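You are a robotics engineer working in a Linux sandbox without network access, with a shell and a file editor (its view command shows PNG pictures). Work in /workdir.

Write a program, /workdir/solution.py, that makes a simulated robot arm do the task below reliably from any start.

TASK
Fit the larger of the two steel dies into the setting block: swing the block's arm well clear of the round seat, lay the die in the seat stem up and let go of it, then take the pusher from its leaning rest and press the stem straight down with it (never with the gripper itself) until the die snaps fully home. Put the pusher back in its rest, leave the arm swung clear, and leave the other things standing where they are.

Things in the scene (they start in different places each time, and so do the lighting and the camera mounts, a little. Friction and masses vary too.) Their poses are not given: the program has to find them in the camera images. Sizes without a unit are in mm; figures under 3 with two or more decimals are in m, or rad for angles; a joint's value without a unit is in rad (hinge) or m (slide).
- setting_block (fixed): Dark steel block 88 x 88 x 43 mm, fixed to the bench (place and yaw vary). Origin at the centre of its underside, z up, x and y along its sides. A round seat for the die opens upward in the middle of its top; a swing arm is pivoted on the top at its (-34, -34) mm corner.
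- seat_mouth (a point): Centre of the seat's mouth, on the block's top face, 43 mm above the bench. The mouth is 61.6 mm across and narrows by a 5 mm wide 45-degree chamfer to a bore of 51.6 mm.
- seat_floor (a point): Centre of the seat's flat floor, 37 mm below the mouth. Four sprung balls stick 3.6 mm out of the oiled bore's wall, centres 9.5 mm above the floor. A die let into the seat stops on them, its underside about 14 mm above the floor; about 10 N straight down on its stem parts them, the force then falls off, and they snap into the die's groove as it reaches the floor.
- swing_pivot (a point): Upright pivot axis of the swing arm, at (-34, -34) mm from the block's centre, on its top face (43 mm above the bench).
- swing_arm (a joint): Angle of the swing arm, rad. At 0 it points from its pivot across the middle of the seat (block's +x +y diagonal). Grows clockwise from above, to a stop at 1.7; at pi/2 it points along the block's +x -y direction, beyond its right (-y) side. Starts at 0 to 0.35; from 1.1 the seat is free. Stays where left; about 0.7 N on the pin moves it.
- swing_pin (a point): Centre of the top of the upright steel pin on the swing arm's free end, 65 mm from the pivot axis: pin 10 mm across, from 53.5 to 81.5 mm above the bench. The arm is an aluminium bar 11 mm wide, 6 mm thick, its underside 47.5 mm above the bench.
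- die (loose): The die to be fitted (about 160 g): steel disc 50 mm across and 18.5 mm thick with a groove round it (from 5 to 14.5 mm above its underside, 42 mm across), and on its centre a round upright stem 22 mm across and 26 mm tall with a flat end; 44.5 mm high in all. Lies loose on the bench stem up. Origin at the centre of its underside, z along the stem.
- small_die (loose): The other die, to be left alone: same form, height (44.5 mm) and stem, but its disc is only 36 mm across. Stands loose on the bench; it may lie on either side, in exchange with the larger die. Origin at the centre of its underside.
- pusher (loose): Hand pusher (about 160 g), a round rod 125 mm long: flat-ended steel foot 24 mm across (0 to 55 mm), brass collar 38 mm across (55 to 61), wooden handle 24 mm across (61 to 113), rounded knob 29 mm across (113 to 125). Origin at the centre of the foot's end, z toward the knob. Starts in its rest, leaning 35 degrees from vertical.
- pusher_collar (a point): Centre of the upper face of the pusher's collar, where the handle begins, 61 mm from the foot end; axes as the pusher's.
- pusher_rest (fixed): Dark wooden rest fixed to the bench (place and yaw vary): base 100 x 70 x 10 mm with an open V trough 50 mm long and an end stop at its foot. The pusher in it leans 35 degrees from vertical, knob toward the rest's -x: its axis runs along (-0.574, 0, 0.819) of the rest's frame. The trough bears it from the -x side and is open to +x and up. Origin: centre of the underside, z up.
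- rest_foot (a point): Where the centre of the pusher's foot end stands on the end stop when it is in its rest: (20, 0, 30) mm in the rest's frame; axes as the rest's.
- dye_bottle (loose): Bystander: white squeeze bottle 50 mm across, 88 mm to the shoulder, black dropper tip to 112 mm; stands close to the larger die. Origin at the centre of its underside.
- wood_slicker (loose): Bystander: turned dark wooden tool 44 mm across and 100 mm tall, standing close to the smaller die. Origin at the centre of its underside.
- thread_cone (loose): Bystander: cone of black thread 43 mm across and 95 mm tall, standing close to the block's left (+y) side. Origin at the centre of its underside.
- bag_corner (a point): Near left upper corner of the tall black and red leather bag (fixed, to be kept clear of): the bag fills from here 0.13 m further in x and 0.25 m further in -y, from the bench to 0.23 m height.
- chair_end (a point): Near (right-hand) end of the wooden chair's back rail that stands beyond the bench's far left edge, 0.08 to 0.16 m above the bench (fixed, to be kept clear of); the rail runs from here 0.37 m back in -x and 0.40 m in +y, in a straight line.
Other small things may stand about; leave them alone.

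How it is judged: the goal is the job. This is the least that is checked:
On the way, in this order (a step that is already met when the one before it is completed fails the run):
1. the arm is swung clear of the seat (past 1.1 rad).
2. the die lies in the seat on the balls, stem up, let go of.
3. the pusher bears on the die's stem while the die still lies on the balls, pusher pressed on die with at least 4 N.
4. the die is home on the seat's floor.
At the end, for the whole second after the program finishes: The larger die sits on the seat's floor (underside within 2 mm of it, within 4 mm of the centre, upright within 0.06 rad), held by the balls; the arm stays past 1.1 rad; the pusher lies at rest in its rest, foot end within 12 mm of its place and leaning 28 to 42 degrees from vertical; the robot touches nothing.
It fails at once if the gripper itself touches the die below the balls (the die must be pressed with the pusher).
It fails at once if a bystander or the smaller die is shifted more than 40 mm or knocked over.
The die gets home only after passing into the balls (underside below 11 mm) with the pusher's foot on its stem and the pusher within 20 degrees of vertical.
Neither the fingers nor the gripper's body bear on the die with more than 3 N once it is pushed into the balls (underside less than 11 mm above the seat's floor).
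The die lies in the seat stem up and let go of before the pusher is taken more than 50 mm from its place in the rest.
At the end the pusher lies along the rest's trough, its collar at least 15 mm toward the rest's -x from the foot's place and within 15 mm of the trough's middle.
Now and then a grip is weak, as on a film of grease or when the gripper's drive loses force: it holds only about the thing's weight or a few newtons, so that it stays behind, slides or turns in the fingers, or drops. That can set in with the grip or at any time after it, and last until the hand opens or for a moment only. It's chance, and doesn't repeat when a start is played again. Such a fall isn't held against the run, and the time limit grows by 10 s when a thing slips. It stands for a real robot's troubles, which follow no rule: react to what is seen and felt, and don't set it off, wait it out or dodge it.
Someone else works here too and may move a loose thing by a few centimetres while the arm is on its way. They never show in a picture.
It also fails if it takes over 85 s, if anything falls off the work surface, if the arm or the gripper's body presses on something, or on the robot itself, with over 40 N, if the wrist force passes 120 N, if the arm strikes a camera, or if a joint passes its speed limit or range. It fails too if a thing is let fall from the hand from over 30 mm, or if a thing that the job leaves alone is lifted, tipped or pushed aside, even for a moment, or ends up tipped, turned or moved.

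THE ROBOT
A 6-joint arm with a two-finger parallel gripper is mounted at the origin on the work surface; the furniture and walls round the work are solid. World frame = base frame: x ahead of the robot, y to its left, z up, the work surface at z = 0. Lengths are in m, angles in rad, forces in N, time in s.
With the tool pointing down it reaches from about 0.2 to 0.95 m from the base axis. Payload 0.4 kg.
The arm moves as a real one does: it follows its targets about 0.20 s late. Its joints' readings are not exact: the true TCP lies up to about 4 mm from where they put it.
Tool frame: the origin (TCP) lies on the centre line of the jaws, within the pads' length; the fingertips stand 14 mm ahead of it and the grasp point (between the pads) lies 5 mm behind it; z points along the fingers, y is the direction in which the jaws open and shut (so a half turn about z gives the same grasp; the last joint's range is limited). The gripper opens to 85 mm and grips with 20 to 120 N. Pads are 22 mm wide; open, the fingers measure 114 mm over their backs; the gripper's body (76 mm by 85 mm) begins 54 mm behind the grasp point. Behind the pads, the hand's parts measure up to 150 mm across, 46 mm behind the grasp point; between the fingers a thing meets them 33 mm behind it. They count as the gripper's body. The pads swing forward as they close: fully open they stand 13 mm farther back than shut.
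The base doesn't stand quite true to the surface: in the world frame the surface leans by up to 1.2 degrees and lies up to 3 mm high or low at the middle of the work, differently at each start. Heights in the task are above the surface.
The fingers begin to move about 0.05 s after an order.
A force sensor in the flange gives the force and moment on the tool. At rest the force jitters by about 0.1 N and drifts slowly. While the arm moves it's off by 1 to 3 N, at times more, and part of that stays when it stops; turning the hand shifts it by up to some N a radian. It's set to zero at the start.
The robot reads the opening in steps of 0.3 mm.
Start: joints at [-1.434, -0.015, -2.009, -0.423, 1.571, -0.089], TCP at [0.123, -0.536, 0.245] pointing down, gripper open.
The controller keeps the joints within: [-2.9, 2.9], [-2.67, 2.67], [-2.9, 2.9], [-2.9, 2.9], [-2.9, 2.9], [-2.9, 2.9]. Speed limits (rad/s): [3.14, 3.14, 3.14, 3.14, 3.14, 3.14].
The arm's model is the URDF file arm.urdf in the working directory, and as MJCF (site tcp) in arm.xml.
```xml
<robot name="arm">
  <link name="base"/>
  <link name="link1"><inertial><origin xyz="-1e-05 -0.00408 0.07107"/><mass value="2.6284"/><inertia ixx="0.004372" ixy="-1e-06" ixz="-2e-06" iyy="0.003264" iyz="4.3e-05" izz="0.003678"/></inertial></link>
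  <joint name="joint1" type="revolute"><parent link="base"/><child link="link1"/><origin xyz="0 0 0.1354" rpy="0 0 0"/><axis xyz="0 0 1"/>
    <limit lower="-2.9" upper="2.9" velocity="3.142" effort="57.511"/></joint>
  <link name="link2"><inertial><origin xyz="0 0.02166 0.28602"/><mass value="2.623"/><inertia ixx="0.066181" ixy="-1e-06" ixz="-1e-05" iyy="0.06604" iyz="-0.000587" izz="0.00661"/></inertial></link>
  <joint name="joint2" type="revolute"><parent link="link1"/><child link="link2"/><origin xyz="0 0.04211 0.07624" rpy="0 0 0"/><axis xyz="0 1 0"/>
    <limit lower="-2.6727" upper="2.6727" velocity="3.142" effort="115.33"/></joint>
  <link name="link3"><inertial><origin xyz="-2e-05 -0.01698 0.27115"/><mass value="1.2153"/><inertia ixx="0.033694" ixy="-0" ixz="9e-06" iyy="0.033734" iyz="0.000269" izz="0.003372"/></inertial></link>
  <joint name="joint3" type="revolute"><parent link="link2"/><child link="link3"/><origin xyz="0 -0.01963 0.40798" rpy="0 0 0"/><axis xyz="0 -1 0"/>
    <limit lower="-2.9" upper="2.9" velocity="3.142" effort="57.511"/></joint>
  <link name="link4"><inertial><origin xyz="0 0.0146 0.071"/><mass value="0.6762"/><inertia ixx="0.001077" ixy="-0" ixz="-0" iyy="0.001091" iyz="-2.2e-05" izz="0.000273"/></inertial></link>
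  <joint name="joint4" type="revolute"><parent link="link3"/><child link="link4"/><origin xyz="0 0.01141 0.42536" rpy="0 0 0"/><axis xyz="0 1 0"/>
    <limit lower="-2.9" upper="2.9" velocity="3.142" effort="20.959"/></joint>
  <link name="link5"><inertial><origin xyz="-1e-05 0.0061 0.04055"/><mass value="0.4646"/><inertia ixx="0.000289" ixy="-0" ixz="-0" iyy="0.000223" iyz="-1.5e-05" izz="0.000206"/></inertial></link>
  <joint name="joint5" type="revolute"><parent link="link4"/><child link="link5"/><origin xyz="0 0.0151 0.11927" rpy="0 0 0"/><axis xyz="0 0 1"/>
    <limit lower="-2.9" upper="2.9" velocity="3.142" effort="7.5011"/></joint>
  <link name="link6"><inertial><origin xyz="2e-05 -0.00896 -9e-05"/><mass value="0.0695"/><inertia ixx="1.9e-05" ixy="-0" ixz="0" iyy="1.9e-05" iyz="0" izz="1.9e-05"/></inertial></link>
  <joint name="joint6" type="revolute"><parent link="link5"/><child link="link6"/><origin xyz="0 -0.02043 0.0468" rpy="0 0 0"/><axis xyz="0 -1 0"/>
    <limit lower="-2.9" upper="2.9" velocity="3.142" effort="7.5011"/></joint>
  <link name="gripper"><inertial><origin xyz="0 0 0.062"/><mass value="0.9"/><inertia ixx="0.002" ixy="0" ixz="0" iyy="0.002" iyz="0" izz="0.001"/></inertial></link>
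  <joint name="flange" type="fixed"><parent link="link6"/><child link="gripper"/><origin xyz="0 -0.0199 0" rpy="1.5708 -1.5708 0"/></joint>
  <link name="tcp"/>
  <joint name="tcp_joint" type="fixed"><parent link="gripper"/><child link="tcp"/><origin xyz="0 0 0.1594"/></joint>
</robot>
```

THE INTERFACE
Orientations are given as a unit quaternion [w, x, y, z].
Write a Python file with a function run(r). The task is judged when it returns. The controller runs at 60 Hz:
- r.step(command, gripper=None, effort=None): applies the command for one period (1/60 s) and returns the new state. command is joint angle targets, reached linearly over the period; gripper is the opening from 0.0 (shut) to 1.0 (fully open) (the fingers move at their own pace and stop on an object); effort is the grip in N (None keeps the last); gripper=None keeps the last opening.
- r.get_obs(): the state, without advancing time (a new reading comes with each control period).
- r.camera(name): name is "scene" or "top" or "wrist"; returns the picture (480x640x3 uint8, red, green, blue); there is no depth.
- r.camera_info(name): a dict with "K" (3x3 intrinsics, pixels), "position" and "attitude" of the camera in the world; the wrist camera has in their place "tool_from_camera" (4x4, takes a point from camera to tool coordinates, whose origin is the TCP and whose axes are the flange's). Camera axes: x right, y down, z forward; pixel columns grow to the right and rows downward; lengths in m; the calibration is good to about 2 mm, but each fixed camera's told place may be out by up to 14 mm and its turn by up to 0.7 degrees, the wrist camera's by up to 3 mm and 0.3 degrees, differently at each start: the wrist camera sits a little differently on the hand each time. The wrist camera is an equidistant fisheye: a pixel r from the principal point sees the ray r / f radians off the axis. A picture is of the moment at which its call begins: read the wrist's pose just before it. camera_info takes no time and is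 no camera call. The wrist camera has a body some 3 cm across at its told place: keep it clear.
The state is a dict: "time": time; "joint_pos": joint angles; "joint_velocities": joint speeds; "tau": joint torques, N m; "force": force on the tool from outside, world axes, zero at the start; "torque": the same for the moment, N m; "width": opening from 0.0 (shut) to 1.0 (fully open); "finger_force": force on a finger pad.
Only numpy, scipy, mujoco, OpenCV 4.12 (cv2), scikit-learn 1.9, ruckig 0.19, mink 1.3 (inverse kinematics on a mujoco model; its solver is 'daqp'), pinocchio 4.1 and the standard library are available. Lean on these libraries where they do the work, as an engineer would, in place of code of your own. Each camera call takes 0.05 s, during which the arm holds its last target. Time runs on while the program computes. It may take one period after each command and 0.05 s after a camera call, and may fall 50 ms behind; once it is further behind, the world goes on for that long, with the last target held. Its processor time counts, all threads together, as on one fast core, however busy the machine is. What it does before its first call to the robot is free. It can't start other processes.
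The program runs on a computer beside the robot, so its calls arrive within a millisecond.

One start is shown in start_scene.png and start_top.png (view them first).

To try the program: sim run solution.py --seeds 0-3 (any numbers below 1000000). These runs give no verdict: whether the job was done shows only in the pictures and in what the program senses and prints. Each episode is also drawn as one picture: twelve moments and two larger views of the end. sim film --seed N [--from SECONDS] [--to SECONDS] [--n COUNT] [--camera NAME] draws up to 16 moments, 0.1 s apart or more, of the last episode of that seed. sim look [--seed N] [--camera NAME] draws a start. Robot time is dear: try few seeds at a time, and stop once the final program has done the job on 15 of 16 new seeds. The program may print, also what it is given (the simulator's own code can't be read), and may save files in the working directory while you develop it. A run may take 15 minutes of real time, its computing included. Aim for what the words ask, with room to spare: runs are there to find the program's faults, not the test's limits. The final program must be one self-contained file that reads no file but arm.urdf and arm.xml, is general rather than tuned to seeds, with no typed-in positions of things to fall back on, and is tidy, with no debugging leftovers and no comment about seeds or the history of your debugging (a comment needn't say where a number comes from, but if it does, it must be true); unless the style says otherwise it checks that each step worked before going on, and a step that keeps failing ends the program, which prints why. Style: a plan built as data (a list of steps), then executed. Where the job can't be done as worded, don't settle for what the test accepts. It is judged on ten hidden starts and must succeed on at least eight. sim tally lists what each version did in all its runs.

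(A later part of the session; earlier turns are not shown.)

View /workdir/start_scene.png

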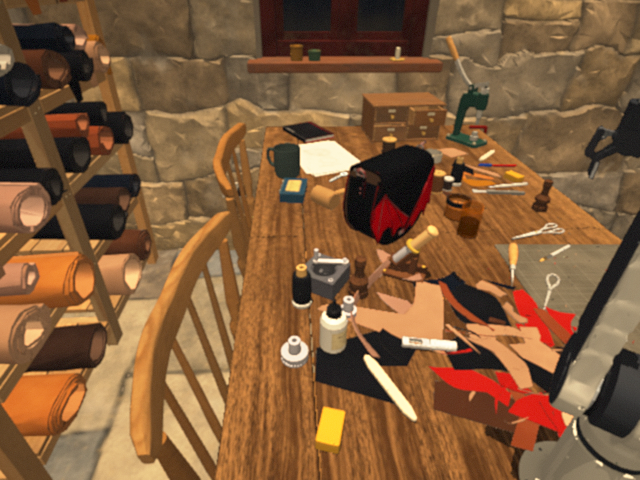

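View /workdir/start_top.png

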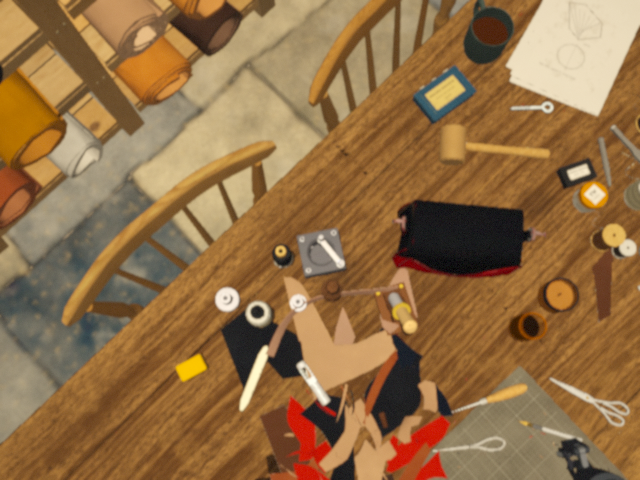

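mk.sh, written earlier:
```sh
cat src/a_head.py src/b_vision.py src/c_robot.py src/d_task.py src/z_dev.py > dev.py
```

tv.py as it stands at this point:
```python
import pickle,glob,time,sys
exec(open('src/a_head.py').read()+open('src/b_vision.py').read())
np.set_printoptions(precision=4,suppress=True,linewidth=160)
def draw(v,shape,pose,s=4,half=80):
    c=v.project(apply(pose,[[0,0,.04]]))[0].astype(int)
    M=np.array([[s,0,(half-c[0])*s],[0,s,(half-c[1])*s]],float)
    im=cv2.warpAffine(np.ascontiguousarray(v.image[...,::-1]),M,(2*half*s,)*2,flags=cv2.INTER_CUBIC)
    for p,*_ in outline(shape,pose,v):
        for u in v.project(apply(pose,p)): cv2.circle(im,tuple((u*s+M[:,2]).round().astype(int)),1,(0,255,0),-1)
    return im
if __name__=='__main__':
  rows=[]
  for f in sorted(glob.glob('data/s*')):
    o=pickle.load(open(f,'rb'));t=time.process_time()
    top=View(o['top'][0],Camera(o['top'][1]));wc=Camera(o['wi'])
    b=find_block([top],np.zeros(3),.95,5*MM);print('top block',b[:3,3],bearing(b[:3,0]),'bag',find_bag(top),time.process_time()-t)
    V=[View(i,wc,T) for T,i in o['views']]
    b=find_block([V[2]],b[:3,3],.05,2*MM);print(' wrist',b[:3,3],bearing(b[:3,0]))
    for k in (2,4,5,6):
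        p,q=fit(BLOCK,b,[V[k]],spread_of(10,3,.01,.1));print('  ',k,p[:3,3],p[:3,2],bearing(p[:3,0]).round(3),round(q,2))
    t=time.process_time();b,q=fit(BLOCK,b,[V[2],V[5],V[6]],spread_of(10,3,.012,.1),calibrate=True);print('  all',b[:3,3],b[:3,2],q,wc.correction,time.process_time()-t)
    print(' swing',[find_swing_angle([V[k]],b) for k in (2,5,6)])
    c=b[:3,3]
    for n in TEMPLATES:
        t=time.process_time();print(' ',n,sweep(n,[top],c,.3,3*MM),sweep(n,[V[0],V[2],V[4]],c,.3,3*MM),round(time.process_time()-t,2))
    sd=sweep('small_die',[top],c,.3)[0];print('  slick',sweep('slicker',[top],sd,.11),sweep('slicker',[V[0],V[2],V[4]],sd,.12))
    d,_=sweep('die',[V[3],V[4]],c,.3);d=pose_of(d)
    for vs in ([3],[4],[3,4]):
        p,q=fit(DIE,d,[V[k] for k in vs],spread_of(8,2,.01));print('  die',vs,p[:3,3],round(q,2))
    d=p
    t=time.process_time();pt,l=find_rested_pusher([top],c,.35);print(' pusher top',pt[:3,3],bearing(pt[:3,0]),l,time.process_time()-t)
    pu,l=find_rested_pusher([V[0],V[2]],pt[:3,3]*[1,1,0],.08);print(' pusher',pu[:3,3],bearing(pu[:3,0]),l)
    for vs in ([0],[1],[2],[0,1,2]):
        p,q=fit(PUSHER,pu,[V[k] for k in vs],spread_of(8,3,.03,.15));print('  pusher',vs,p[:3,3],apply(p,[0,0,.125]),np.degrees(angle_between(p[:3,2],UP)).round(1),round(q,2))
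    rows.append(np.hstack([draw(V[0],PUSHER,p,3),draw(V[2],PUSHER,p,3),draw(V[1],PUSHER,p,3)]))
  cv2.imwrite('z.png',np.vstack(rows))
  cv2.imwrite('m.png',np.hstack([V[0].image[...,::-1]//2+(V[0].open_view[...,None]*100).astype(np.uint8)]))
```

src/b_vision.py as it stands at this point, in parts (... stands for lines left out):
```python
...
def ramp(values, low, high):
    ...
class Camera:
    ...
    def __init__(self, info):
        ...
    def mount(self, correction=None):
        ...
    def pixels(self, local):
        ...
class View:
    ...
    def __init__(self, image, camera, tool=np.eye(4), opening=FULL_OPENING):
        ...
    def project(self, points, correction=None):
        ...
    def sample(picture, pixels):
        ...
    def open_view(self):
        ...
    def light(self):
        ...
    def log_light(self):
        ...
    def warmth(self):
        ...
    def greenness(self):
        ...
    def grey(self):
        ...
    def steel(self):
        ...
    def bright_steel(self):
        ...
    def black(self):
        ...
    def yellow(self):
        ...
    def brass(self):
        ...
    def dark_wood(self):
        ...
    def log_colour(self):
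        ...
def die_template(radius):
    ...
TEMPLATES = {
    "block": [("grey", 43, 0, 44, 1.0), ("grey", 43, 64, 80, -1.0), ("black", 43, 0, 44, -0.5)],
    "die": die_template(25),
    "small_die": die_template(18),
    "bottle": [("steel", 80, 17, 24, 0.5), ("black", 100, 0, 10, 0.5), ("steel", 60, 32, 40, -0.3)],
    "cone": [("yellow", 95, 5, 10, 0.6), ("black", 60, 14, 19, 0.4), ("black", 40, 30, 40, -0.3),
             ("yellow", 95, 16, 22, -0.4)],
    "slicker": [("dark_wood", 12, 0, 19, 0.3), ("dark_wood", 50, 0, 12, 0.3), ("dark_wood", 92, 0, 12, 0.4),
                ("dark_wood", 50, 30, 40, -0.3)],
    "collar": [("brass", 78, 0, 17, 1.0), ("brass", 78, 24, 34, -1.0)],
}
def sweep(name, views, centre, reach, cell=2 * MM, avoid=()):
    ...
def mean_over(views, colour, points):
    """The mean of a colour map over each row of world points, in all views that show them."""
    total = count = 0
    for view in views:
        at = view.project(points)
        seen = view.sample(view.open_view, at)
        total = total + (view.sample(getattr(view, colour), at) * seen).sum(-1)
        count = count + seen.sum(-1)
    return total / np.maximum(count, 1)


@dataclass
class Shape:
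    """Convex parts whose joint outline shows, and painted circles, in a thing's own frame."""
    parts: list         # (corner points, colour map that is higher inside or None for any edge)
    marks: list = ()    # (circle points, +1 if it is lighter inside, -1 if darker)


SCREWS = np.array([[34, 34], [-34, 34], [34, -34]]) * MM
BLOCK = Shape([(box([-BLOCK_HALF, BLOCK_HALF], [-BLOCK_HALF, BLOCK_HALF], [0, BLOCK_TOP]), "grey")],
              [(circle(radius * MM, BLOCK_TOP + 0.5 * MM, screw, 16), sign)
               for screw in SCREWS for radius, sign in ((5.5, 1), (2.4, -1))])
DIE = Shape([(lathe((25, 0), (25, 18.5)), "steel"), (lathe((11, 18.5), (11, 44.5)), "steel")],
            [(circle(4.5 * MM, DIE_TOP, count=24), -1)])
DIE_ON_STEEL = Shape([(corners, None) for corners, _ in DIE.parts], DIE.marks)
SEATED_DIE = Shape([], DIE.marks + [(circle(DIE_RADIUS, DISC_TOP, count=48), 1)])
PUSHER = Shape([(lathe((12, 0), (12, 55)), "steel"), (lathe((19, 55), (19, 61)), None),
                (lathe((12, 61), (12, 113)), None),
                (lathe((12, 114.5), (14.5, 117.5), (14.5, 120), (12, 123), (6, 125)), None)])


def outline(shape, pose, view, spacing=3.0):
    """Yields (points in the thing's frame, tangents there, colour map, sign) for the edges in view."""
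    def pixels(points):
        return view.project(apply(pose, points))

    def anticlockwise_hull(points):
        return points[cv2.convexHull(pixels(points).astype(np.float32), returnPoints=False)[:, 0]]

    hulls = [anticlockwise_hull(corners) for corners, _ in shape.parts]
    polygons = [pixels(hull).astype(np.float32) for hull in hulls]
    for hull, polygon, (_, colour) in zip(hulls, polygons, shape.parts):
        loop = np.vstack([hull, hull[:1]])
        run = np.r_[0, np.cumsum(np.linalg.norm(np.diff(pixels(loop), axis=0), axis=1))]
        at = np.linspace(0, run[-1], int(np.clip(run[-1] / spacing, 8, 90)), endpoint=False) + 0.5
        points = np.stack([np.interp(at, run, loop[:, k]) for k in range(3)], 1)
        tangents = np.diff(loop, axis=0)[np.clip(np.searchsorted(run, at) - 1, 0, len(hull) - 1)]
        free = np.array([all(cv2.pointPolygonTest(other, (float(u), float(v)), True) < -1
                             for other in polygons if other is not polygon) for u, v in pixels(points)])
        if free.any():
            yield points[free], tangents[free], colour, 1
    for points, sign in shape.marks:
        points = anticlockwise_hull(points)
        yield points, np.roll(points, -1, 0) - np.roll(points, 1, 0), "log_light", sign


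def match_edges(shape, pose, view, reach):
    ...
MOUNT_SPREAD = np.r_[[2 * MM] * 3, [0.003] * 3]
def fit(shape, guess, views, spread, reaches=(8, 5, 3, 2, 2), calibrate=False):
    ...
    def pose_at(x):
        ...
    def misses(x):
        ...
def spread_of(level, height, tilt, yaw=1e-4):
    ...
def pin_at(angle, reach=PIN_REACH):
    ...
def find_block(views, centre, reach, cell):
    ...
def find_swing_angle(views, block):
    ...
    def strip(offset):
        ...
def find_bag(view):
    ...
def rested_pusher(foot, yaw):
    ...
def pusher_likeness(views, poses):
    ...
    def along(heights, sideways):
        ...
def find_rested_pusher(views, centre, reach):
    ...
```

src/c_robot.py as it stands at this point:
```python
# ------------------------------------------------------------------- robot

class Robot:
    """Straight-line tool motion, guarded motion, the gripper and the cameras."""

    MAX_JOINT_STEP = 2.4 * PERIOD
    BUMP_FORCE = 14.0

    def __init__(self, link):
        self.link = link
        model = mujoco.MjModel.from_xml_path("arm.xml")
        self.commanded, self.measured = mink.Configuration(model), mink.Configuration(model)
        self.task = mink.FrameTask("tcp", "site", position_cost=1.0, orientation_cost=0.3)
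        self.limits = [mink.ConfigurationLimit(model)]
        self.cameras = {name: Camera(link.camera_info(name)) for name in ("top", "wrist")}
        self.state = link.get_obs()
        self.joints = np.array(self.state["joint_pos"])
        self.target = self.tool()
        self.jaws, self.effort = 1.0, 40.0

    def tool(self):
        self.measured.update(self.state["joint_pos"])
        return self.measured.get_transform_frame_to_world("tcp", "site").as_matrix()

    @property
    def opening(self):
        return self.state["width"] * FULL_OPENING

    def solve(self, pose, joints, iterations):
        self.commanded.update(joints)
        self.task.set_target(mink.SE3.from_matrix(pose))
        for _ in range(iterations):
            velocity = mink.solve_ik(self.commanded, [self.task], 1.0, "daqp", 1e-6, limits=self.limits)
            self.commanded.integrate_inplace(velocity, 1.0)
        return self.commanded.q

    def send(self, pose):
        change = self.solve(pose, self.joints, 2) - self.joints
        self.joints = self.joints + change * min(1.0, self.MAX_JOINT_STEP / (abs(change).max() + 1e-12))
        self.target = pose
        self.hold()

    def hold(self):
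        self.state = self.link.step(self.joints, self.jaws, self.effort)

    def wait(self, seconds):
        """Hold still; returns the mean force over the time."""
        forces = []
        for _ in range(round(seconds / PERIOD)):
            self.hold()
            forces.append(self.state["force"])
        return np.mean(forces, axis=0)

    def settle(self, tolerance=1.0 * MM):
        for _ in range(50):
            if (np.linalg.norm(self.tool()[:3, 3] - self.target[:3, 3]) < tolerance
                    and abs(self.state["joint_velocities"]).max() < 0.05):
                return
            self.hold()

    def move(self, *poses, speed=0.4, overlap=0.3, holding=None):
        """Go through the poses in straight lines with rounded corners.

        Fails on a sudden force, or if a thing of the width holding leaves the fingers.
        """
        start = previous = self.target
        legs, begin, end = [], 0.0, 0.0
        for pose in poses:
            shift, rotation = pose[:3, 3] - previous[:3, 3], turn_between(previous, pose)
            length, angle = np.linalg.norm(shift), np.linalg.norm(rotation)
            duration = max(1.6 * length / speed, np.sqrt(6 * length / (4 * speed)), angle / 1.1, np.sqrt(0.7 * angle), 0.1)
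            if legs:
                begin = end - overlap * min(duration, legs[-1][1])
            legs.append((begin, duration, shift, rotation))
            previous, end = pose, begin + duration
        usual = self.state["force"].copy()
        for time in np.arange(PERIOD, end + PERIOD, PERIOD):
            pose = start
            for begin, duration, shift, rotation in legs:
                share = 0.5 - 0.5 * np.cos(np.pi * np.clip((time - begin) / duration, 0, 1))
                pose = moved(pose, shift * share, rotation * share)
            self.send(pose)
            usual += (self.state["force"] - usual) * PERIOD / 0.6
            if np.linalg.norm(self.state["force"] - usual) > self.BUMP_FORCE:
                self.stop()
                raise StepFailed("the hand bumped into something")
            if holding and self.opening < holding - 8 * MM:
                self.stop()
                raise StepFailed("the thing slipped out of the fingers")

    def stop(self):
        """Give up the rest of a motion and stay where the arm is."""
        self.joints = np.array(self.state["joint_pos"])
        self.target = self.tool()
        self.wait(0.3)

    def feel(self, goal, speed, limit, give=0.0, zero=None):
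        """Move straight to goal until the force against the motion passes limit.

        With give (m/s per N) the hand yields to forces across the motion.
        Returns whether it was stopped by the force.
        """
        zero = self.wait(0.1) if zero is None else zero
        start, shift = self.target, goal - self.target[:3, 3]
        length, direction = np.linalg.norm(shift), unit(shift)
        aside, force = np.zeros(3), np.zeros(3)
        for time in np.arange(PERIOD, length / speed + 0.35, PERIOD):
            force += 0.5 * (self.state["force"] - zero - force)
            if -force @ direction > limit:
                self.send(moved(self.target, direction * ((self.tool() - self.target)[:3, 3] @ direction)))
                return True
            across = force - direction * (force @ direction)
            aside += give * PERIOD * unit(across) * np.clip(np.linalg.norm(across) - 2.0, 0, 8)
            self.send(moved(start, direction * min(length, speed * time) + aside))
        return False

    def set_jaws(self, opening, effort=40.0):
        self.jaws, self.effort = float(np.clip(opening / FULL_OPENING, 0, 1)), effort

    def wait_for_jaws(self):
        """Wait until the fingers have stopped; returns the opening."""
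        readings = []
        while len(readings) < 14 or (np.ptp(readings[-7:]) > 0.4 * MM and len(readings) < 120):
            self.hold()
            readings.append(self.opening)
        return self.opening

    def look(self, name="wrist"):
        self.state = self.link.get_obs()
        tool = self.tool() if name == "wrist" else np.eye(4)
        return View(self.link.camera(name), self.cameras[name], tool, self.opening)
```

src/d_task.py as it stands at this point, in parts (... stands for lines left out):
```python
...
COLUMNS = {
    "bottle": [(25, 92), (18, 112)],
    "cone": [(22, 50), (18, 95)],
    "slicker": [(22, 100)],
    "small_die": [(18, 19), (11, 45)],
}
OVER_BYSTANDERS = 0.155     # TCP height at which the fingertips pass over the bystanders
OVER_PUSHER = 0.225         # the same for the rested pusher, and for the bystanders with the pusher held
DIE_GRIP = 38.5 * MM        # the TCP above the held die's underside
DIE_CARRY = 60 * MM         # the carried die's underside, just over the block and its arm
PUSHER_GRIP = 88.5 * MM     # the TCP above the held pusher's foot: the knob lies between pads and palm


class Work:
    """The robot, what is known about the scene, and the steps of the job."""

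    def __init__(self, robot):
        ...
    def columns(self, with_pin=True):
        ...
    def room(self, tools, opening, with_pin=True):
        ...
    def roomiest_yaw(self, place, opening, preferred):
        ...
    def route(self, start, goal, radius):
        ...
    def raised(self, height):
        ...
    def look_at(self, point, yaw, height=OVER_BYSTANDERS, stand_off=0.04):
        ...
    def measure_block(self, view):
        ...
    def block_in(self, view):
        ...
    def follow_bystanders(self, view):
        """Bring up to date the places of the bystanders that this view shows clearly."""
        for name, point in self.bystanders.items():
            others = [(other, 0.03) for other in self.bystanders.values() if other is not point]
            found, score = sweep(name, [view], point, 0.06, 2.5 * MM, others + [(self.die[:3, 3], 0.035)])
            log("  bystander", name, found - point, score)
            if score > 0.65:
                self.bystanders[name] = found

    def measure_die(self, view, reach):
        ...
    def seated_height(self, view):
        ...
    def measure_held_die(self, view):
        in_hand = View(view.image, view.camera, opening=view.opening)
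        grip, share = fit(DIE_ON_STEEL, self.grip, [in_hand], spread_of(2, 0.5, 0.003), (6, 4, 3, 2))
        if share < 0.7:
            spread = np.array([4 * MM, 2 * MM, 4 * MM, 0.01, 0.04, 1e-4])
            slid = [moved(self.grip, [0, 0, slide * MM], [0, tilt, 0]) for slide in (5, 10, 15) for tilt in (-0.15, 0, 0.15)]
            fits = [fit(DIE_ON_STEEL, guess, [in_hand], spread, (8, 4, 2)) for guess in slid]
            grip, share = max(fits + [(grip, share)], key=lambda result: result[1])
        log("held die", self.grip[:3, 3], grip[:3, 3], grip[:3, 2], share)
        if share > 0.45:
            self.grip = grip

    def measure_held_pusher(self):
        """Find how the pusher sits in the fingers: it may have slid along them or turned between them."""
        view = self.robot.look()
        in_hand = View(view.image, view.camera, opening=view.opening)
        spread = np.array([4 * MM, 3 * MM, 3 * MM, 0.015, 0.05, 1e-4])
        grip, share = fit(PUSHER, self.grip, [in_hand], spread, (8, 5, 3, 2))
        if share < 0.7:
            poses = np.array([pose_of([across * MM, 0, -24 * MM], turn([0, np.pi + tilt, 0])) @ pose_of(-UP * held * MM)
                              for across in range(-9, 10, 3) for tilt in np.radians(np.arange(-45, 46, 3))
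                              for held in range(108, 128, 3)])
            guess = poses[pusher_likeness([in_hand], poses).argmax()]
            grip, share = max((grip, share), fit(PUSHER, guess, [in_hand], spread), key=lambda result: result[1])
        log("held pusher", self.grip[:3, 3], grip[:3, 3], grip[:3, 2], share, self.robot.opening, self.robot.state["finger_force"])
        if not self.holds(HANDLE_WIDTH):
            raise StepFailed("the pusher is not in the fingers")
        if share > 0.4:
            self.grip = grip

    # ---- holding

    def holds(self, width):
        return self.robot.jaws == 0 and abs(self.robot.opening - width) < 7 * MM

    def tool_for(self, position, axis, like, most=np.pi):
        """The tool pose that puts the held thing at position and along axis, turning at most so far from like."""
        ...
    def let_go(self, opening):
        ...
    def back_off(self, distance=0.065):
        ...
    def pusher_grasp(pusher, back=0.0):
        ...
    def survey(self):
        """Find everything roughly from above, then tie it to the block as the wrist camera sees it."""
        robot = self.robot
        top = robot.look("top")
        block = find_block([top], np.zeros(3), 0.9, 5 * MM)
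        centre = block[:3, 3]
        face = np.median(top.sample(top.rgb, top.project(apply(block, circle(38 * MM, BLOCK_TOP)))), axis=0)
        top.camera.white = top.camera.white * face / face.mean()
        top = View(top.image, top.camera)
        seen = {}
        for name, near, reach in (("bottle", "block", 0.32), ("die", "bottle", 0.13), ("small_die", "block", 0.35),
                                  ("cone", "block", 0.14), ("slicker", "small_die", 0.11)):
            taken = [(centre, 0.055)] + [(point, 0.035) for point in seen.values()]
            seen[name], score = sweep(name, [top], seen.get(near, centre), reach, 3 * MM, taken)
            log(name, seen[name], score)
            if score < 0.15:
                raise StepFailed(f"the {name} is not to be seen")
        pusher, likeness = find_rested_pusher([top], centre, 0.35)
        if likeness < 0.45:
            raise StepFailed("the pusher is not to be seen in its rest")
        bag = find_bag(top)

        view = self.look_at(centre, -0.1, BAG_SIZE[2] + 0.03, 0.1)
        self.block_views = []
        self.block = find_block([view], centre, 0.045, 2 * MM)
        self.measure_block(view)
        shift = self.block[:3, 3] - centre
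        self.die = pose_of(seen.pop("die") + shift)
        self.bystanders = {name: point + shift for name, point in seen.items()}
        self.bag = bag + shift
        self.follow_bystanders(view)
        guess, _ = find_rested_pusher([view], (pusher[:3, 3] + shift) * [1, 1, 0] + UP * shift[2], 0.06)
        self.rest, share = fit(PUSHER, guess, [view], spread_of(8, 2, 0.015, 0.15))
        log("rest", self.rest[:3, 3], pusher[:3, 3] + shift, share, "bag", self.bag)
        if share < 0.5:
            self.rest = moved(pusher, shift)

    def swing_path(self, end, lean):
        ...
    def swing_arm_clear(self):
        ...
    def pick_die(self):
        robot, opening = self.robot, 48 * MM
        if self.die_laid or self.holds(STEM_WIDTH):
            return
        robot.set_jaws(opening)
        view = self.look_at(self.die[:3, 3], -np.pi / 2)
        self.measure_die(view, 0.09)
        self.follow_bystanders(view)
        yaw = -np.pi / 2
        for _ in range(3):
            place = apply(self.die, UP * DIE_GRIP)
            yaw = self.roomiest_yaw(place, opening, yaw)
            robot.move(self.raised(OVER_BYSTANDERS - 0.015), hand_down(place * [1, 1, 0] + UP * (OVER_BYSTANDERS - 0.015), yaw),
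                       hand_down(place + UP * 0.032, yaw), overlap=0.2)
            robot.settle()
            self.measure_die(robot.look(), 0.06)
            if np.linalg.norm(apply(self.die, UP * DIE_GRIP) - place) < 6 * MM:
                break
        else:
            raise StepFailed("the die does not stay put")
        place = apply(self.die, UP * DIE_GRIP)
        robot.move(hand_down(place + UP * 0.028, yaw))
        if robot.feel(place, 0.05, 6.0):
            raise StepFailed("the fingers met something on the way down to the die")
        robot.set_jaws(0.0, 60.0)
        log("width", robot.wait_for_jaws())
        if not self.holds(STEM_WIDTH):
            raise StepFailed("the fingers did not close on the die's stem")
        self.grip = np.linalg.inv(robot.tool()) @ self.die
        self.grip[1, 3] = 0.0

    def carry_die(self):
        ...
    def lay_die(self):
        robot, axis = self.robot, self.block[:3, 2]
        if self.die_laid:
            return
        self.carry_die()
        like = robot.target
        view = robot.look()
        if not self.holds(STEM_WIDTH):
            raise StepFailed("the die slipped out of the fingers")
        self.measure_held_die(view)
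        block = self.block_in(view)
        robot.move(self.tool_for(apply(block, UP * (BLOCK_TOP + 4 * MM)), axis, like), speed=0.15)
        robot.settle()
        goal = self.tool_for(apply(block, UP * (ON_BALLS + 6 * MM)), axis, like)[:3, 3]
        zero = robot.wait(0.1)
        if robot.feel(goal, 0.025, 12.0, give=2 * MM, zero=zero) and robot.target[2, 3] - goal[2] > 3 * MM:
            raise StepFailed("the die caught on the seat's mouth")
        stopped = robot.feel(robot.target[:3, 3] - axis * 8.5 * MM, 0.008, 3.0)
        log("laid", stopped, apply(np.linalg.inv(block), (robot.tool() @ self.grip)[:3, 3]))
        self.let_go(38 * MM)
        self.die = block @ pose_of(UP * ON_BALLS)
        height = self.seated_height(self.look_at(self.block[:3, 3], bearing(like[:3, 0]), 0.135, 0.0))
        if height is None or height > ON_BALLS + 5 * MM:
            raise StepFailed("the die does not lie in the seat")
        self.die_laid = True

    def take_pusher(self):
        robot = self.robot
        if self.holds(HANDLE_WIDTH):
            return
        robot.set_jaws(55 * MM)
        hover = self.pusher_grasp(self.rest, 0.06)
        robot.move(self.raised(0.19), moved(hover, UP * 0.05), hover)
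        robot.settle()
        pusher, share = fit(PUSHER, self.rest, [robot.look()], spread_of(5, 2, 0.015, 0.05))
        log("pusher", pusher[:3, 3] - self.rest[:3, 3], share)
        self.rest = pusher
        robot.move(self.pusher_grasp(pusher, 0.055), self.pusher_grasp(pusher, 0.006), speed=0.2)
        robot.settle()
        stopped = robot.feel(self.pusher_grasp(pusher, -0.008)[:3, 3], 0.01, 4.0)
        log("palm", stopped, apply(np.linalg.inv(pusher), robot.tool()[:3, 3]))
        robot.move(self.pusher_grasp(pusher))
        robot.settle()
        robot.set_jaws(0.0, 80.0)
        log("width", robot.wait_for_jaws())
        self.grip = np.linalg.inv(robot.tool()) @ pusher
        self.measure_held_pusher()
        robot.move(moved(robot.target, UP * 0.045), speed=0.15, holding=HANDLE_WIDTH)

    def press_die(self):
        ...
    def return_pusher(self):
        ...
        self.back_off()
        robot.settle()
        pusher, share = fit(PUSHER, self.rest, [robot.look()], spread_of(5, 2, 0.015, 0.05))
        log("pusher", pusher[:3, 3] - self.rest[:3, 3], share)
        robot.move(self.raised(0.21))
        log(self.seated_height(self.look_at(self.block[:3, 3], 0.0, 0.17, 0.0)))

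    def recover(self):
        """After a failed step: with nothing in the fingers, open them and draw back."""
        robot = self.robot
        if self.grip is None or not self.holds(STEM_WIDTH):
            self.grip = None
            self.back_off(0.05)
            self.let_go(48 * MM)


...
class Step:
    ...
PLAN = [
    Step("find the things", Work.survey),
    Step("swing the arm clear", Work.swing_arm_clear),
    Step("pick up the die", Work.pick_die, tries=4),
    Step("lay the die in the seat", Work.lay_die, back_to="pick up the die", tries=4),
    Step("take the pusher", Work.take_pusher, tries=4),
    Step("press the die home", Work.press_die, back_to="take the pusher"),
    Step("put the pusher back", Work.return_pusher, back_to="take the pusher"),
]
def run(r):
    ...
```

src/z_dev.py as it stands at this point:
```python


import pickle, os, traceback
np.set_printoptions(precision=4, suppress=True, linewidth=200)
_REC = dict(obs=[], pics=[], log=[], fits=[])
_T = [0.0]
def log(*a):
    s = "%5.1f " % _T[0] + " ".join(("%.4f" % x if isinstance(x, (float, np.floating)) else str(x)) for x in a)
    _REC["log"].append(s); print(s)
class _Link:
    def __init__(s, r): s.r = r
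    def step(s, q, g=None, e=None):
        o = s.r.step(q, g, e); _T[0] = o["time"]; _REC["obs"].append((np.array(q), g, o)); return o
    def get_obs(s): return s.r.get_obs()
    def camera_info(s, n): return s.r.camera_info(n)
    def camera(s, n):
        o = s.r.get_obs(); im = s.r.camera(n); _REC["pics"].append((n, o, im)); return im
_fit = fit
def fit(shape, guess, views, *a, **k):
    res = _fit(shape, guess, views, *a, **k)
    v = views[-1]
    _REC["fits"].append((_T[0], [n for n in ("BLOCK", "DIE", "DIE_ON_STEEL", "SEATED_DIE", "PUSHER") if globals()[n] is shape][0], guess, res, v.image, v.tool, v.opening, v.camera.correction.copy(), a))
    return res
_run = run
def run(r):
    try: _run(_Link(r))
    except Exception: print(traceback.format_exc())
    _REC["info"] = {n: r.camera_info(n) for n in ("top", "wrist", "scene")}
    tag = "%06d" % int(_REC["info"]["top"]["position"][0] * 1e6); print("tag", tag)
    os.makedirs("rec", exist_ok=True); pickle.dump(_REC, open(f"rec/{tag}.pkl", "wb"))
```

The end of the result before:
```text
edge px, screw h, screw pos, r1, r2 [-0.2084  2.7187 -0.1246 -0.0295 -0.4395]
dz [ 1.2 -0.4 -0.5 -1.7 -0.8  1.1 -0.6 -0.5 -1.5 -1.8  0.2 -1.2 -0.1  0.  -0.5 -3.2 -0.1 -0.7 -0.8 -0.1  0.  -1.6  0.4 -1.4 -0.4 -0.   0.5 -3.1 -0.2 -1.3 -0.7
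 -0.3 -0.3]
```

```bash
cd /workdir; python - <<'E'
s=open('src/b_vision.py').read()
s=s.replace("BLOCK_TOP + 0.5 * MM, screw","BLOCK_TOP + 3 * MM, screw").replace("(2.4, -1)","(2.0, -1)")
s=s.replace("circle(4.5 * MM, DIE_TOP","circle(4.8 * MM, DIE_TOP").replace("lathe((25, 0), (25, 18.5))","lathe((25, 1.5), (25, 18.5))")
s=s.replace('''

def outline(''','''HELD_PUSHER = Shape([(corners, None) for corners, _ in PUSHER.parts])


def outline(''')
open('src/b_vision.py','w').write(s)

s=open('src/c_robot.py').read()
i=s.index('    def feel');j=s.index('    def set_jaws')
s=s[:i]+'''    def feel(self, goal, speed, limit, give=0.0, tip=(0, 0, 0)):
        """Move straight to goal until the force against the motion passes limit.

        The wrist bends under load, so the tool point tip is steered back onto its line.
        With give (m/s per N) that line yields to forces across the motion.
        Returns whether the force stopped the motion.
        """
        zero = self.wait(0.1)
        start, shift = self.target, goal - self.target[:3, 3]
        length, direction = np.linalg.norm(shift), unit(shift)
        across = np.eye(3) - np.outer(direction, direction)
        force, yielded, steered = np.zeros((3, 3))
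        for time in np.arange(PERIOD, length / speed + 0.3, PERIOD):
            force += 0.5 * (self.state["force"] - zero - force)
            off = apply(self.tool(), tip) - apply(start, tip)
            if -force @ direction > limit:
                self.send(moved(start, direction * (off @ direction) + yielded))
                self.wait(0.25)
                return True
            yielded += give * PERIOD * unit(across @ force) * np.clip(np.linalg.norm(across @ force) - 2.5, 0, 8)
            steered += 2.0 * PERIOD * (yielded - across @ off)
            self.send(moved(start, direction * min(length, speed * time) + yielded + steered))
        return False

'''+s[j:]
open('src/c_robot.py','w').write(s)

s=open('src/d_task.py').read()
s=s.replace("PUSHER_GRIP = 88.5 * MM ","PUSHER_GRIP = 87 * MM   ")
s=s.replace('''Bring up to date the places of the bystanders that this view shows clearly.''','''Note any bystander that this view clearly shows in a new place.''')
s=s.replace('''            log("  bystander", name, found - point, score)
            if score > 0.65:
''','''            if score > 0.75 and np.linalg.norm(found - point) > 18 * MM:
                log("  BYSTANDER", name, found - point, score)
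''').replace('''        self.bag = bag + shift
        self.follow_bystanders(view)
''','''        self.bag = bag + shift
''').replace('''            log(name, seen[name], score)
''','')
s=s.replace('''        zero = robot.wait(0.1)
        if robot.feel(goal, 0.025, 12.0, give=2 * MM, zero=zero) and''','''        if robot.feel(goal, 0.025, 12.0, give=2 * MM) and''')
s=s.replace("axis * 8.5 * MM, 0.008, 3.0)","axis * 8 * MM, 0.012, 3.0)")
s=s.replace("ON_BALLS + 6 * MM","ON_BALLS + 6 * MM")
s=s.replace('''            self.measure_die(robot.look(), 0.06)
            if np.linalg.norm(apply(self.die, UP * DIE_GRIP) - place) < 6 * MM:
                break
''','''            close = robot.look()
            self.measure_die(close, 0.06)
            if np.linalg.norm(apply(self.die, UP * DIE_GRIP) - place) < 6 * MM:
                break
''')
s=s.replace("if share < 0.7:\n            spread","if share < 0.55:\n            spread")
i=s.index('    def measure_held_pusher');j=s.index('    # ---- holding')
s=s[:i]+'''    def measure_held_pusher(self, view):
        """Find how the pusher sits in the fingers: it may have slid along them or turned between them."""
        if not self.holds(HANDLE_WIDTH):
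            raise StepFailed("the pusher is not in the fingers")
        in_hand = View(view.image, view.camera, opening=view.opening)
        grip, share = fit(HELD_PUSHER, self.grip, [in_hand], spread_of(1, 0.5, 0.005), (4, 3, 2))
        log("held pusher", grip[:3, 3], grip[:3, 2], share, self.robot.opening, self.robot.state["finger_force"])
        if share < 0.7:
            poses = np.array([pose_of([across * MM, 0, -24 * MM], turn([0, np.pi + tilt, 0])) @ pose_of(-UP * held * MM)
                              for across in range(-9, 10, 3) for tilt in np.radians(np.arange(-45, 46, 3))
                              for held in (103, 109, 115)])
            spread = np.array([4 * MM, 3 * MM, 3 * MM, 0.015, 0.05, 1e-4])
            fits = [fit(HELD_PUSHER, guess, [in_hand], spread, (8, 4, 2))
                    for guess in [self.grip, *poses[np.argsort(-pusher_likeness([in_hand], poses))[:15:3]]]]
            found, found_share = max(fits, key=lambda result: result[1])
            log("  TURNED?", found[:3, 3], found[:3, 2], found_share)
            if found_share > share + 0.15:
                grip = found
        self.grip = grip

'''+s[j:]
i=s.index('    def take_pusher');j=s.index('    def recover')
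s=s[:i]+'''    def beside_seat(self):
        """A high, upright tool pose on the robot's side of the block, clear of the bag, with the seat in view."""
        return hand_down(self.block[:3, 3] + [-0.055, 0, OVER_PUSHER], 0.0)

    def take_pusher(self):
        robot, opening = self.robot, 48 * MM
        if self.holds(HANDLE_WIDTH):
            return
        robot.set_jaws(opening)
        hover = self.pusher_grasp(self.rest, 0.06)
        if np.linalg.norm(robot.target[:3, 3] - hover[:3, 3]) > 0.06:
            robot.move(self.raised(OVER_BYSTANDERS), moved(self.beside_seat(), -UP * 0.02), moved(hover, UP * 0.05), hover)
        else:
            robot.move(hover)
        robot.settle()
        pusher, share = fit(PUSHER, self.rest, [robot.look()], spread_of(5, 2, 0.015, 0.05))
        log("pusher", pusher[:3, 3] - self.rest[:3, 3], share, "room", self.room([self.pusher_grasp(pusher)], opening))
        self.rest = pusher
        robot.move(self.pusher_grasp(pusher, 0.055))
        if robot.feel(self.pusher_grasp(pusher)[:3, 3], 0.06, 6.0):
            raise StepFailed("the fingers met something on the way to the handle")
        robot.set_jaws(0.0, 80.0)
        log("width", robot.wait_for_jaws())
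        if not self.holds(HANDLE_WIDTH):
            raise StepFailed("the fingers did not close on the handle")
        self.grip = np.linalg.inv(robot.tool()) @ pusher
        self.measure_held_pusher(robot.look())
        robot.move(moved(robot.target, UP * 0.045), speed=0.15, holding=HANDLE_WIDTH)

    def inspect_seat(self):
        """With the pusher held high beside the seat, see how it is held and whether the die is home."""
        robot = self.robot
        robot.move(hand_down(self.raised(OVER_PUSHER)[:3, 3], 0.0), self.beside_seat(),
                   speed=0.3, overlap=0.25, holding=HANDLE_WIDTH)
        robot.settle(1.5 * MM)
        view = robot.look()
        self.measure_held_pusher(view)
        height = self.seated_height(view)
        self.die_home = height is not None and height < (SEAT_FLOOR + ON_BALLS) / 2

    def press_die(self):
        robot, axis = self.robot, self.block[:3, 2]
        if self.die_home:
            return
        self.inspect_seat()
        stem = apply(self.block, UP * (ON_BALLS + DIE_TOP))
        ready = self.tool_for(stem + axis * 6 * MM, axis, robot.target)
        robot.move(moved(ready, UP * 0.06), ready, speed=0.25, holding=HANDLE_WIDTH)
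        robot.settle()
        stopped = robot.feel(ready[:3, 3] - axis * 0.045, 0.016, 22.0, tip=self.grip[:3, 3])
        log("pressed", stopped, apply(np.linalg.inv(self.block), (robot.tool() @ self.grip)[:3, 3]))
        robot.move(moved(robot.target, axis * 0.03), holding=HANDLE_WIDTH)
        self.inspect_seat()
        if not self.die_home:
            raise StepFailed("the die has not gone home")

    def return_pusher(self):
        robot = self.robot
        grasp = self.pusher_grasp(self.rest)
        above = moved(grasp, UP * 0.045)
        robot.move(self.raised(OVER_PUSHER), hand_down(above[:3, 3] * [1, 1, 0] + UP * OVER_PUSHER, 0.0), above,
                   speed=0.3, overlap=0.25, holding=HANDLE_WIDTH)
        robot.settle()
        self.measure_held_pusher(robot.look())
        down = self.tool_for(self.rest[:3, 3], self.rest[:3, 2], grasp, 0.25)
        robot.move(moved(down, UP * 0.01), speed=0.15)
        robot.settle()
        stopped = robot.feel(down[:3, 3] - UP * 4 * MM, 0.015, 3.5)
        log("rested", stopped, robot.tool()[:3, 3] - down[:3, 3])
        self.let_go(48 * MM)
        self.back_off()
        robot.settle()
        pusher, share = fit(PUSHER, self.rest, [robot.look()], spread_of(5, 2, 0.015, 0.05))
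        log("pusher", pusher[:3, 3] - self.rest[:3, 3], share)

'''+s[j:]
open('src/d_task.py','w').write(s)
E
sed -i 's/"SEATED_DIE", "PUSHER")/"SEATED_DIE", "PUSHER", "HELD_PUSHER")/' src/z_dev.py
sh mk.sh; sim run dev.py --seeds 2-5
```

```text
seed 2: ran (41.5 s, 0.17 s of it while the program computed)
  peaks (forces smoothed over 0.04 s; joint_speed as a share of its limit): {'wrist_N': 23.11, 'joint_speed': 0.58}
  printed:
      0.0 == find the things
      2.7 block [ 0.5425 -0.113  -0.0014] [0.001  0.0001 1.    ] 1.0000 0.1800 0.5903 [-0.     -0.0001 -0.0006  0.0001  0.0001  0.    ]
      2.7 rest [ 0.4351 -0.2798  0.0279] [ 0.44   -0.2811  0.0286] 0.9808 bag [ 0.545  -0.3812 -0.0014]
      2.7 == swing the arm clear
      4.4 block [ 0.5445 -0.1116 -0.0023] [ 0.0005 -0.0034  1.    ] 0.9973 0.2000 0.6437 [ 0.0014 -0.0011 -0.0004  0.001   0.001  -0.    ]
      4.4 swing room [0.0004 0.0126 0.016  0.0148 0.0117 0.0164 0.016  0.0148]
     11.3 block [ 0.5444 -0.1113 -0.0026] [-0.0022 -0.004   1.    ] 0.9839 1.3800 1.2042 [ 0.0012 -0.0004 -0.0001  0.0032  0.0009 -0.0015]
     11.3 == pick up the die
     12.7 die [ 0.4386 -0.0679 -0.004 ] 0.9168 0.9579
     12.7 room 0.0045 -90.0000
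     14.0 die [ 0.4387 -0.0663 -0.0051] 0.9076 0.8327
     15.6 width 0.0197
     15.6 == lay the die in the seat
     15.6 room 0.0190 -90.0000
     15.6 route [[0.5442644496181994, -0.11156436724098247]] True
     17.2 held die [-0.0001  0.      0.0389] [ 0.0001 -0.0002  0.0386] [ 0.0067  0.0014 -1.    ] 0.8819
     17.2 block here [-0.0001  0.0006 -0.0008] 0.8300
     20.2 laid False [-0.      0.0002  0.0182]
     21.6 block here [-0.0001  0.0004 -0.0005] 0.9390
     21.6 seated [-0.0001 -0.0004  0.0186] [0.9027777910232544, 0.9027777910232544]
     21.6 == take the pusher
     24.7 pusher [ 0.0002  0.0022 -0.0031] 0.7516 room [0.067]
     26.6 width 0.0230
     26.6 held pusher [ 0.0001 -0.0002  0.0874] [-0.0023  0.0014 -1.    ] 0.8478 0.0230 77.8918
     27.3 == press the die home
     29.1 held pusher [-0.0001 -0.0002  0.0874] [-0.0049  0.0009 -1.    ] 0.9065 0.0227 78.3375
     29.1 block here [ 0.     -0.      0.0001] 0.9684
     29.1 seated [ 0.     -0.0002  0.0202] [1.0, 1.0]
     33.0 pressed True [ 0.0031 -0.0002  0.0515]
     34.5 held pusher [ 0.0001 -0.0001  0.0874] [-0.0074  0.0006 -1.    ] 0.9115 0.0227 78.4263
     34.5 block here [ 0.     -0.0001  0.0002] 0.9694
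     34.5 seated [-0.0004  0.      0.0051] [0.9722222089767456, 1.0]
     34.5 == put the pusher back
     36.8 held pusher [ 0.0002 -0.0002  0.0874] [-0.0096 -0.0003 -1.    ] 0.7890 0.0227 78.3602
     38.9 rested True [ 0.0001 -0.0002 -0.0001]
     40.1 pusher [ 0.0005  0.0004 -0.0013] 0.8011
    Done
    tag 311328
seed 3: ran (44.09 s, 0.07 s of it while the program computed)
  peaks (forces smoothed over 0.04 s; joint_speed as a share of its limit): {'wrist_N': 23.86, 'joint_speed': 0.72}
  printed:
      0.0 == find the things
      2.5 block [ 0.5335 -0.1157 -0.0024] [-0.0006 -0.0002  1.    ] 1.0000 0.0200 0.4878 [ 0.      0.     -0.0011  0.      0.     -0.    ]
      2.5 rest [ 0.4344 -0.2689  0.0266] [ 0.4363 -0.2681  0.0276] 0.9009 bag [ 0.5435 -0.3732 -0.0024]
      2.5 == swing the arm clear
      4.3 block [ 0.533  -0.1156 -0.0033] [-0.0029 -0.0023  1.    ] 0.9946 0.0200 0.6084 [-0.0005  0.     -0.0004 -0.0003 -0.0001  0.    ]
      4.3 swing room [0.0037 0.01   0.01   0.01   0.0094 0.01   0.01   0.01  ]
     11.7 block [ 0.5334 -0.1155 -0.0038] [-0.0078 -0.0023  1.    ] 0.9671 1.5200 1.1787 [-0.001  -0.0001 -0.0002 -0.0001  0.0013 -0.    ]
     11.7 == pick up the die
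     13.2 die [ 0.4354  0.1018 -0.0055] 0.7689 0.9428
     13.2 room 0.0148 -75.0000
     14.8 die [ 0.435   0.1025 -0.0062] 0.5277 0.9633
     16.3 width 0.0197
     16.3 == lay the die in the seat
     16.3 room 0.0188 -75.0000
     16.3 route [[0.334420112283215, 0.04648448638180869], [0.4757862478436228, -0.1032857618228201], [0.5328950490583906, -0.11561344797629168]] True
     19.6 held die [0.0004 0.     0.0389] [ 0.0004 -0.0002  0.0384] [-0.01    0.0132 -0.9999] 0.9870
     19.6 block here [-0.0002  0.0005 -0.0004] 0.8788
     22.9 laid False [0.0003 0.0003 0.0185]
     24.2 block here [-0.0002  0.0004 -0.0004] 0.8656
     24.2 seated [ 0.0002 -0.0005  0.0195] [0.9583333134651184, 0.8333333134651184]
     24.2 == take the pusher
     27.1 pusher [-0.0024  0.0009 -0.0034] 0.9350 room [0.0592]
     29.0 width 0.0227
     29.0 held pusher [0.0004 0.0002 0.0873] [-0.0025  0.0019 -1.    ] 0.8085 0.0227 77.9449
     29.7 == press the die home
     31.6 held pusher [0.0008 0.0007 0.0874] [-0.0044  0.0035 -1.    ] 0.7488 0.0227 78.3004
     31.6 block here [ 0.     -0.     -0.0001] 0.9405
     31.6 seated [-0.0001  0.0002  0.0146] [0.9305555820465088, 0.9583333134651184]
     35.4 pressed True [ 0.0028 -0.0012  0.0515]
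     37.0 held pusher [0.001  0.0005 0.0874] [-0.0067  0.0052 -1.    ] 0.8215 0.0227 79.0276
     37.0 block here [ 0.0001  0.     -0.0001] 0.9352
     37.0 seated [ 0.0004 -0.0001  0.0122] [0.9861111044883728, 0.9722222089767456]
     37.0 == put the pusher back
     39.2 held pusher [0.0006 0.0001 0.0874] [-0.009   0.0044 -0.9999] 0.8415 0.0227 78.8975
     41.3 rested True [ 0.0004 -0.0003 -0.0001]
     42.7 pusher [ 0.0009  0.0004 -0.0018] 0.8998
    Done
    tag 302026
seed 4: ran (43.78 s, 0.12 s of it while the program computed)
  peaks (forces smoothed over 0.04 s; joint_speed as a share of its limit): {'wrist_N': 22.88, 'joint_speed': 0.67}
  printed:
      0.0 == find the things
      2.7 block [ 0.5866 -0.0961 -0.0017] [0.0025 0.0012 1.    ] 0.9946 0.2100 0.5468 [-0.      0.0001 -0.0007  0.0001  0.0002  0.    ]
      2.7 rest [ 0.4385 -0.2666  0.0291] [ 0.4451 -0.2602  0.0283] 0.8564 bag [ 0.5475 -0.3711 -0.0017]
      2.7 == swing the arm clear
      4.6 block [ 0.5853 -0.0963 -0.0022] [0.0077 0.0041 1.    ] 0.9937 0.2100 0.7471 [-0.0008  0.0002 -0.0002  0.0003 -0.0005  0.0001]
      4.6 swing room [0.0076 0.0076 0.0076 0.0076 0.0076 0.0076 0.0076 0.0075]
     11.5 block [ 0.5853 -0.0963 -0.0024] [0.0099 0.0057 0.9999] 0.9795 1.4500 1.0215 [-0.0012  0.0002 -0.0001  0.0004  0.0007  0.0001]
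     11.5 == pick up the die
     13.0 die [ 0.4322  0.118  -0.0028] 0.7673 1.0000
     13.0 room 0.0215 -60.0000
     14.7 die [ 0.4313  0.1187 -0.0027] 0.7710 0.9266
     16.2 width 0.0200
     16.2 == lay the die in the seat
     16.2 room 0.0187 -60.0000
     16.2 route [[0.36427406291966635, 0.025869340376385747], [0.5859193360149754, -0.0959284361937017]] True
     19.2 held die [-0.0009  0.      0.039 ] [-0.0015  0.0008  0.0391] [-0.003  -0.017  -0.9999] 0.9474
     19.2 block here [-0.0003  0.0002 -0.0002] 0.7765
     22.3 laid False [-0.0003  0.0003  0.0181]
     23.6 block here [-0.0003  0.0002  0.    ] 0.9089
     23.6 seated [ 0.0004 -0.0002  0.0188] [0.9861111044883728, 0.9861111044883728]
     23.6 == take the pusher
     26.4 pusher [ 0.0012  0.0048 -0.0014] 0.9635 room [0.0658]
     28.3 width 0.0224
     28.3 held pusher [-0.0005 -0.0002  0.0874] [-0.0008  0.0012 -1.    ] 0.9333 0.0224 77.4975
     29.0 == press the die home
     31.0 held pusher [-0.0004  0.0001  0.0874] [-0.0035  0.0006 -1.    ] 0.8858 0.0222 78.0423
     31.0 block here [ 0.0001 -0.0001 -0.0002] 0.9624
     31.0 seated [ 0.0003 -0.0002  0.0192] [1.0, 1.0]
     35.0 pressed True [0.0031 0.0003 0.0482]
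     36.6 held pusher [-0.0003  0.0002  0.0874] [-0.0057 -0.0001 -1.    ] 0.8269 0.0222 78.3801
     36.6 block here [ 0.     -0.0002 -0.0001] 0.9570
     36.6 seated [-0.     -0.0001  0.0118] [1.0, 1.0]
     36.6 == put the pusher back
     39.0 held pusher [-0.0007 -0.0001  0.0874] [-0.0085 -0.0007 -1.    ] 0.9780 0.0222 78.4103
     41.1 rested True [ 0.0003 -0.0005  0.    ]
     42.4 pusher [ 0.0002 -0.0003  0.0002] 0.9240
    Done
    tag 343635
seed 5: ran (44.23 s, 0.06 s of it while the program computed)
  peaks (forces smoothed over 0.04 s; joint_speed as a share of its limit): {'wrist_N': 22.83, 'joint_speed': 0.72}
  printed:
      0.0 == find the things
      2.8 block [ 0.5799 -0.0779 -0.0032] [ 0.002  -0.0007  1.    ] 1.0000 0.0500 0.5468 [ 0.      0.     -0.0014 -0.      0.0003 -0.    ]
      2.8 rest [ 0.427  -0.2715  0.0266] [ 0.4324 -0.267   0.0268] 0.9304 bag [ 0.5465 -0.3757 -0.0032]
      2.8 == swing the arm clear
      4.5 block [ 0.5772 -0.0761 -0.004 ] [ 0.0032 -0.0042  1.    ] 0.9965 0.0200 0.5275 [-0.0023 -0.0012 -0.0003  0.0005 -0.0009  0.0002]
      4.5 swing room [0.0127 0.012  0.0113 0.0108 0.0127 0.012  0.0113 0.0109]
     11.9 block [ 0.5772 -0.0759 -0.0042] [ 0.0022 -0.0053  1.    ] 0.9817 1.4400 1.0672 [-0.0026 -0.0008 -0.0001  0.0016 -0.0005 -0.0008]
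     11.9 == pick up the die
     13.3 die [ 0.4325  0.0982 -0.0025] 0.9990 1.0000
     13.3 room 0.0180 -110.0000
     14.8 die [ 0.4326  0.0993 -0.0032] 0.6126 1.0000
     16.3 width 0.0200
     16.3 == lay the die in the seat
     16.3 room 0.0189 -110.0000
     16.3 route [[0.4573102984053796, 0.08304454787803653], [0.5350884616324163, -0.06279303890535562], [0.5773109922140456, -0.07622227307021617]] True
     19.0 held die [0.0005 0.     0.0389] [-0.0002 -0.      0.0389] [ 0.0023 -0.0076 -1.    ] 0.9481
     19.0 block here [-0.0001  0.0007 -0.0003] 0.8833
     22.0 laid False [-0.      0.0003  0.0182]
     23.3 block here [ 0.      0.0004 -0.0004] 0.8853
     23.3 seated [-0.0001  0.      0.0175] [0.9166666865348816, 0.9305555820465088]
     23.3 == take the pusher
     26.9 pusher [-0.0027  0.0036 -0.0039] 0.9093 room [0.0844]
     28.8 width 0.0227
     28.8 held pusher [-0.0001 -0.0002  0.0874] [-0.0012  0.0015 -1.    ] 0.9545 0.0227 77.8073
     29.5 == press the die home
     31.6 held pusher [-0.0003 -0.      0.0874] [-0.0032  0.0031 -1.    ] 0.8808 0.0227 78.3030
     31.6 block here [-0.     -0.     -0.0003] 0.9677
     31.6 seated [-0.0002 -0.0001  0.0151] [0.8611111044883728, 0.875]
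     35.4 pressed True [ 0.0031 -0.0004  0.0511]
     37.0 held pusher [-0.0003 -0.      0.0874] [-0.0046  0.0038 -1.    ] 0.8864 0.0227 78.4986
     37.0 block here [-0.0001 -0.     -0.0002] 0.9624
     37.0 seated [0.0004 0.     0.0119] [0.8472222089767456, 0.8472222089767456]
     37.0 == put the pusher back
     39.5 held pusher [-0.0002 -0.0002  0.0875] [-0.006   0.0032 -1.    ] 0.7909 0.0227 78.4458
     41.6 rested True [ 0.0001 -0.0003 -0.0002]
     42.9 pusher [ 0.0006  0.0003 -0.0015] 0.9422
    Done
    tag 304471
seed 2 drawn, picture: /workdir/pics/film_13_2.png
seed 3 drawn, picture: /workdir/pics/film_13_3.png
seed 4 drawn, picture: /workdir/pics/film_13_4.png
seed 5 drawn, picture: /workdir/pics/film_13_5.png
4 run
```

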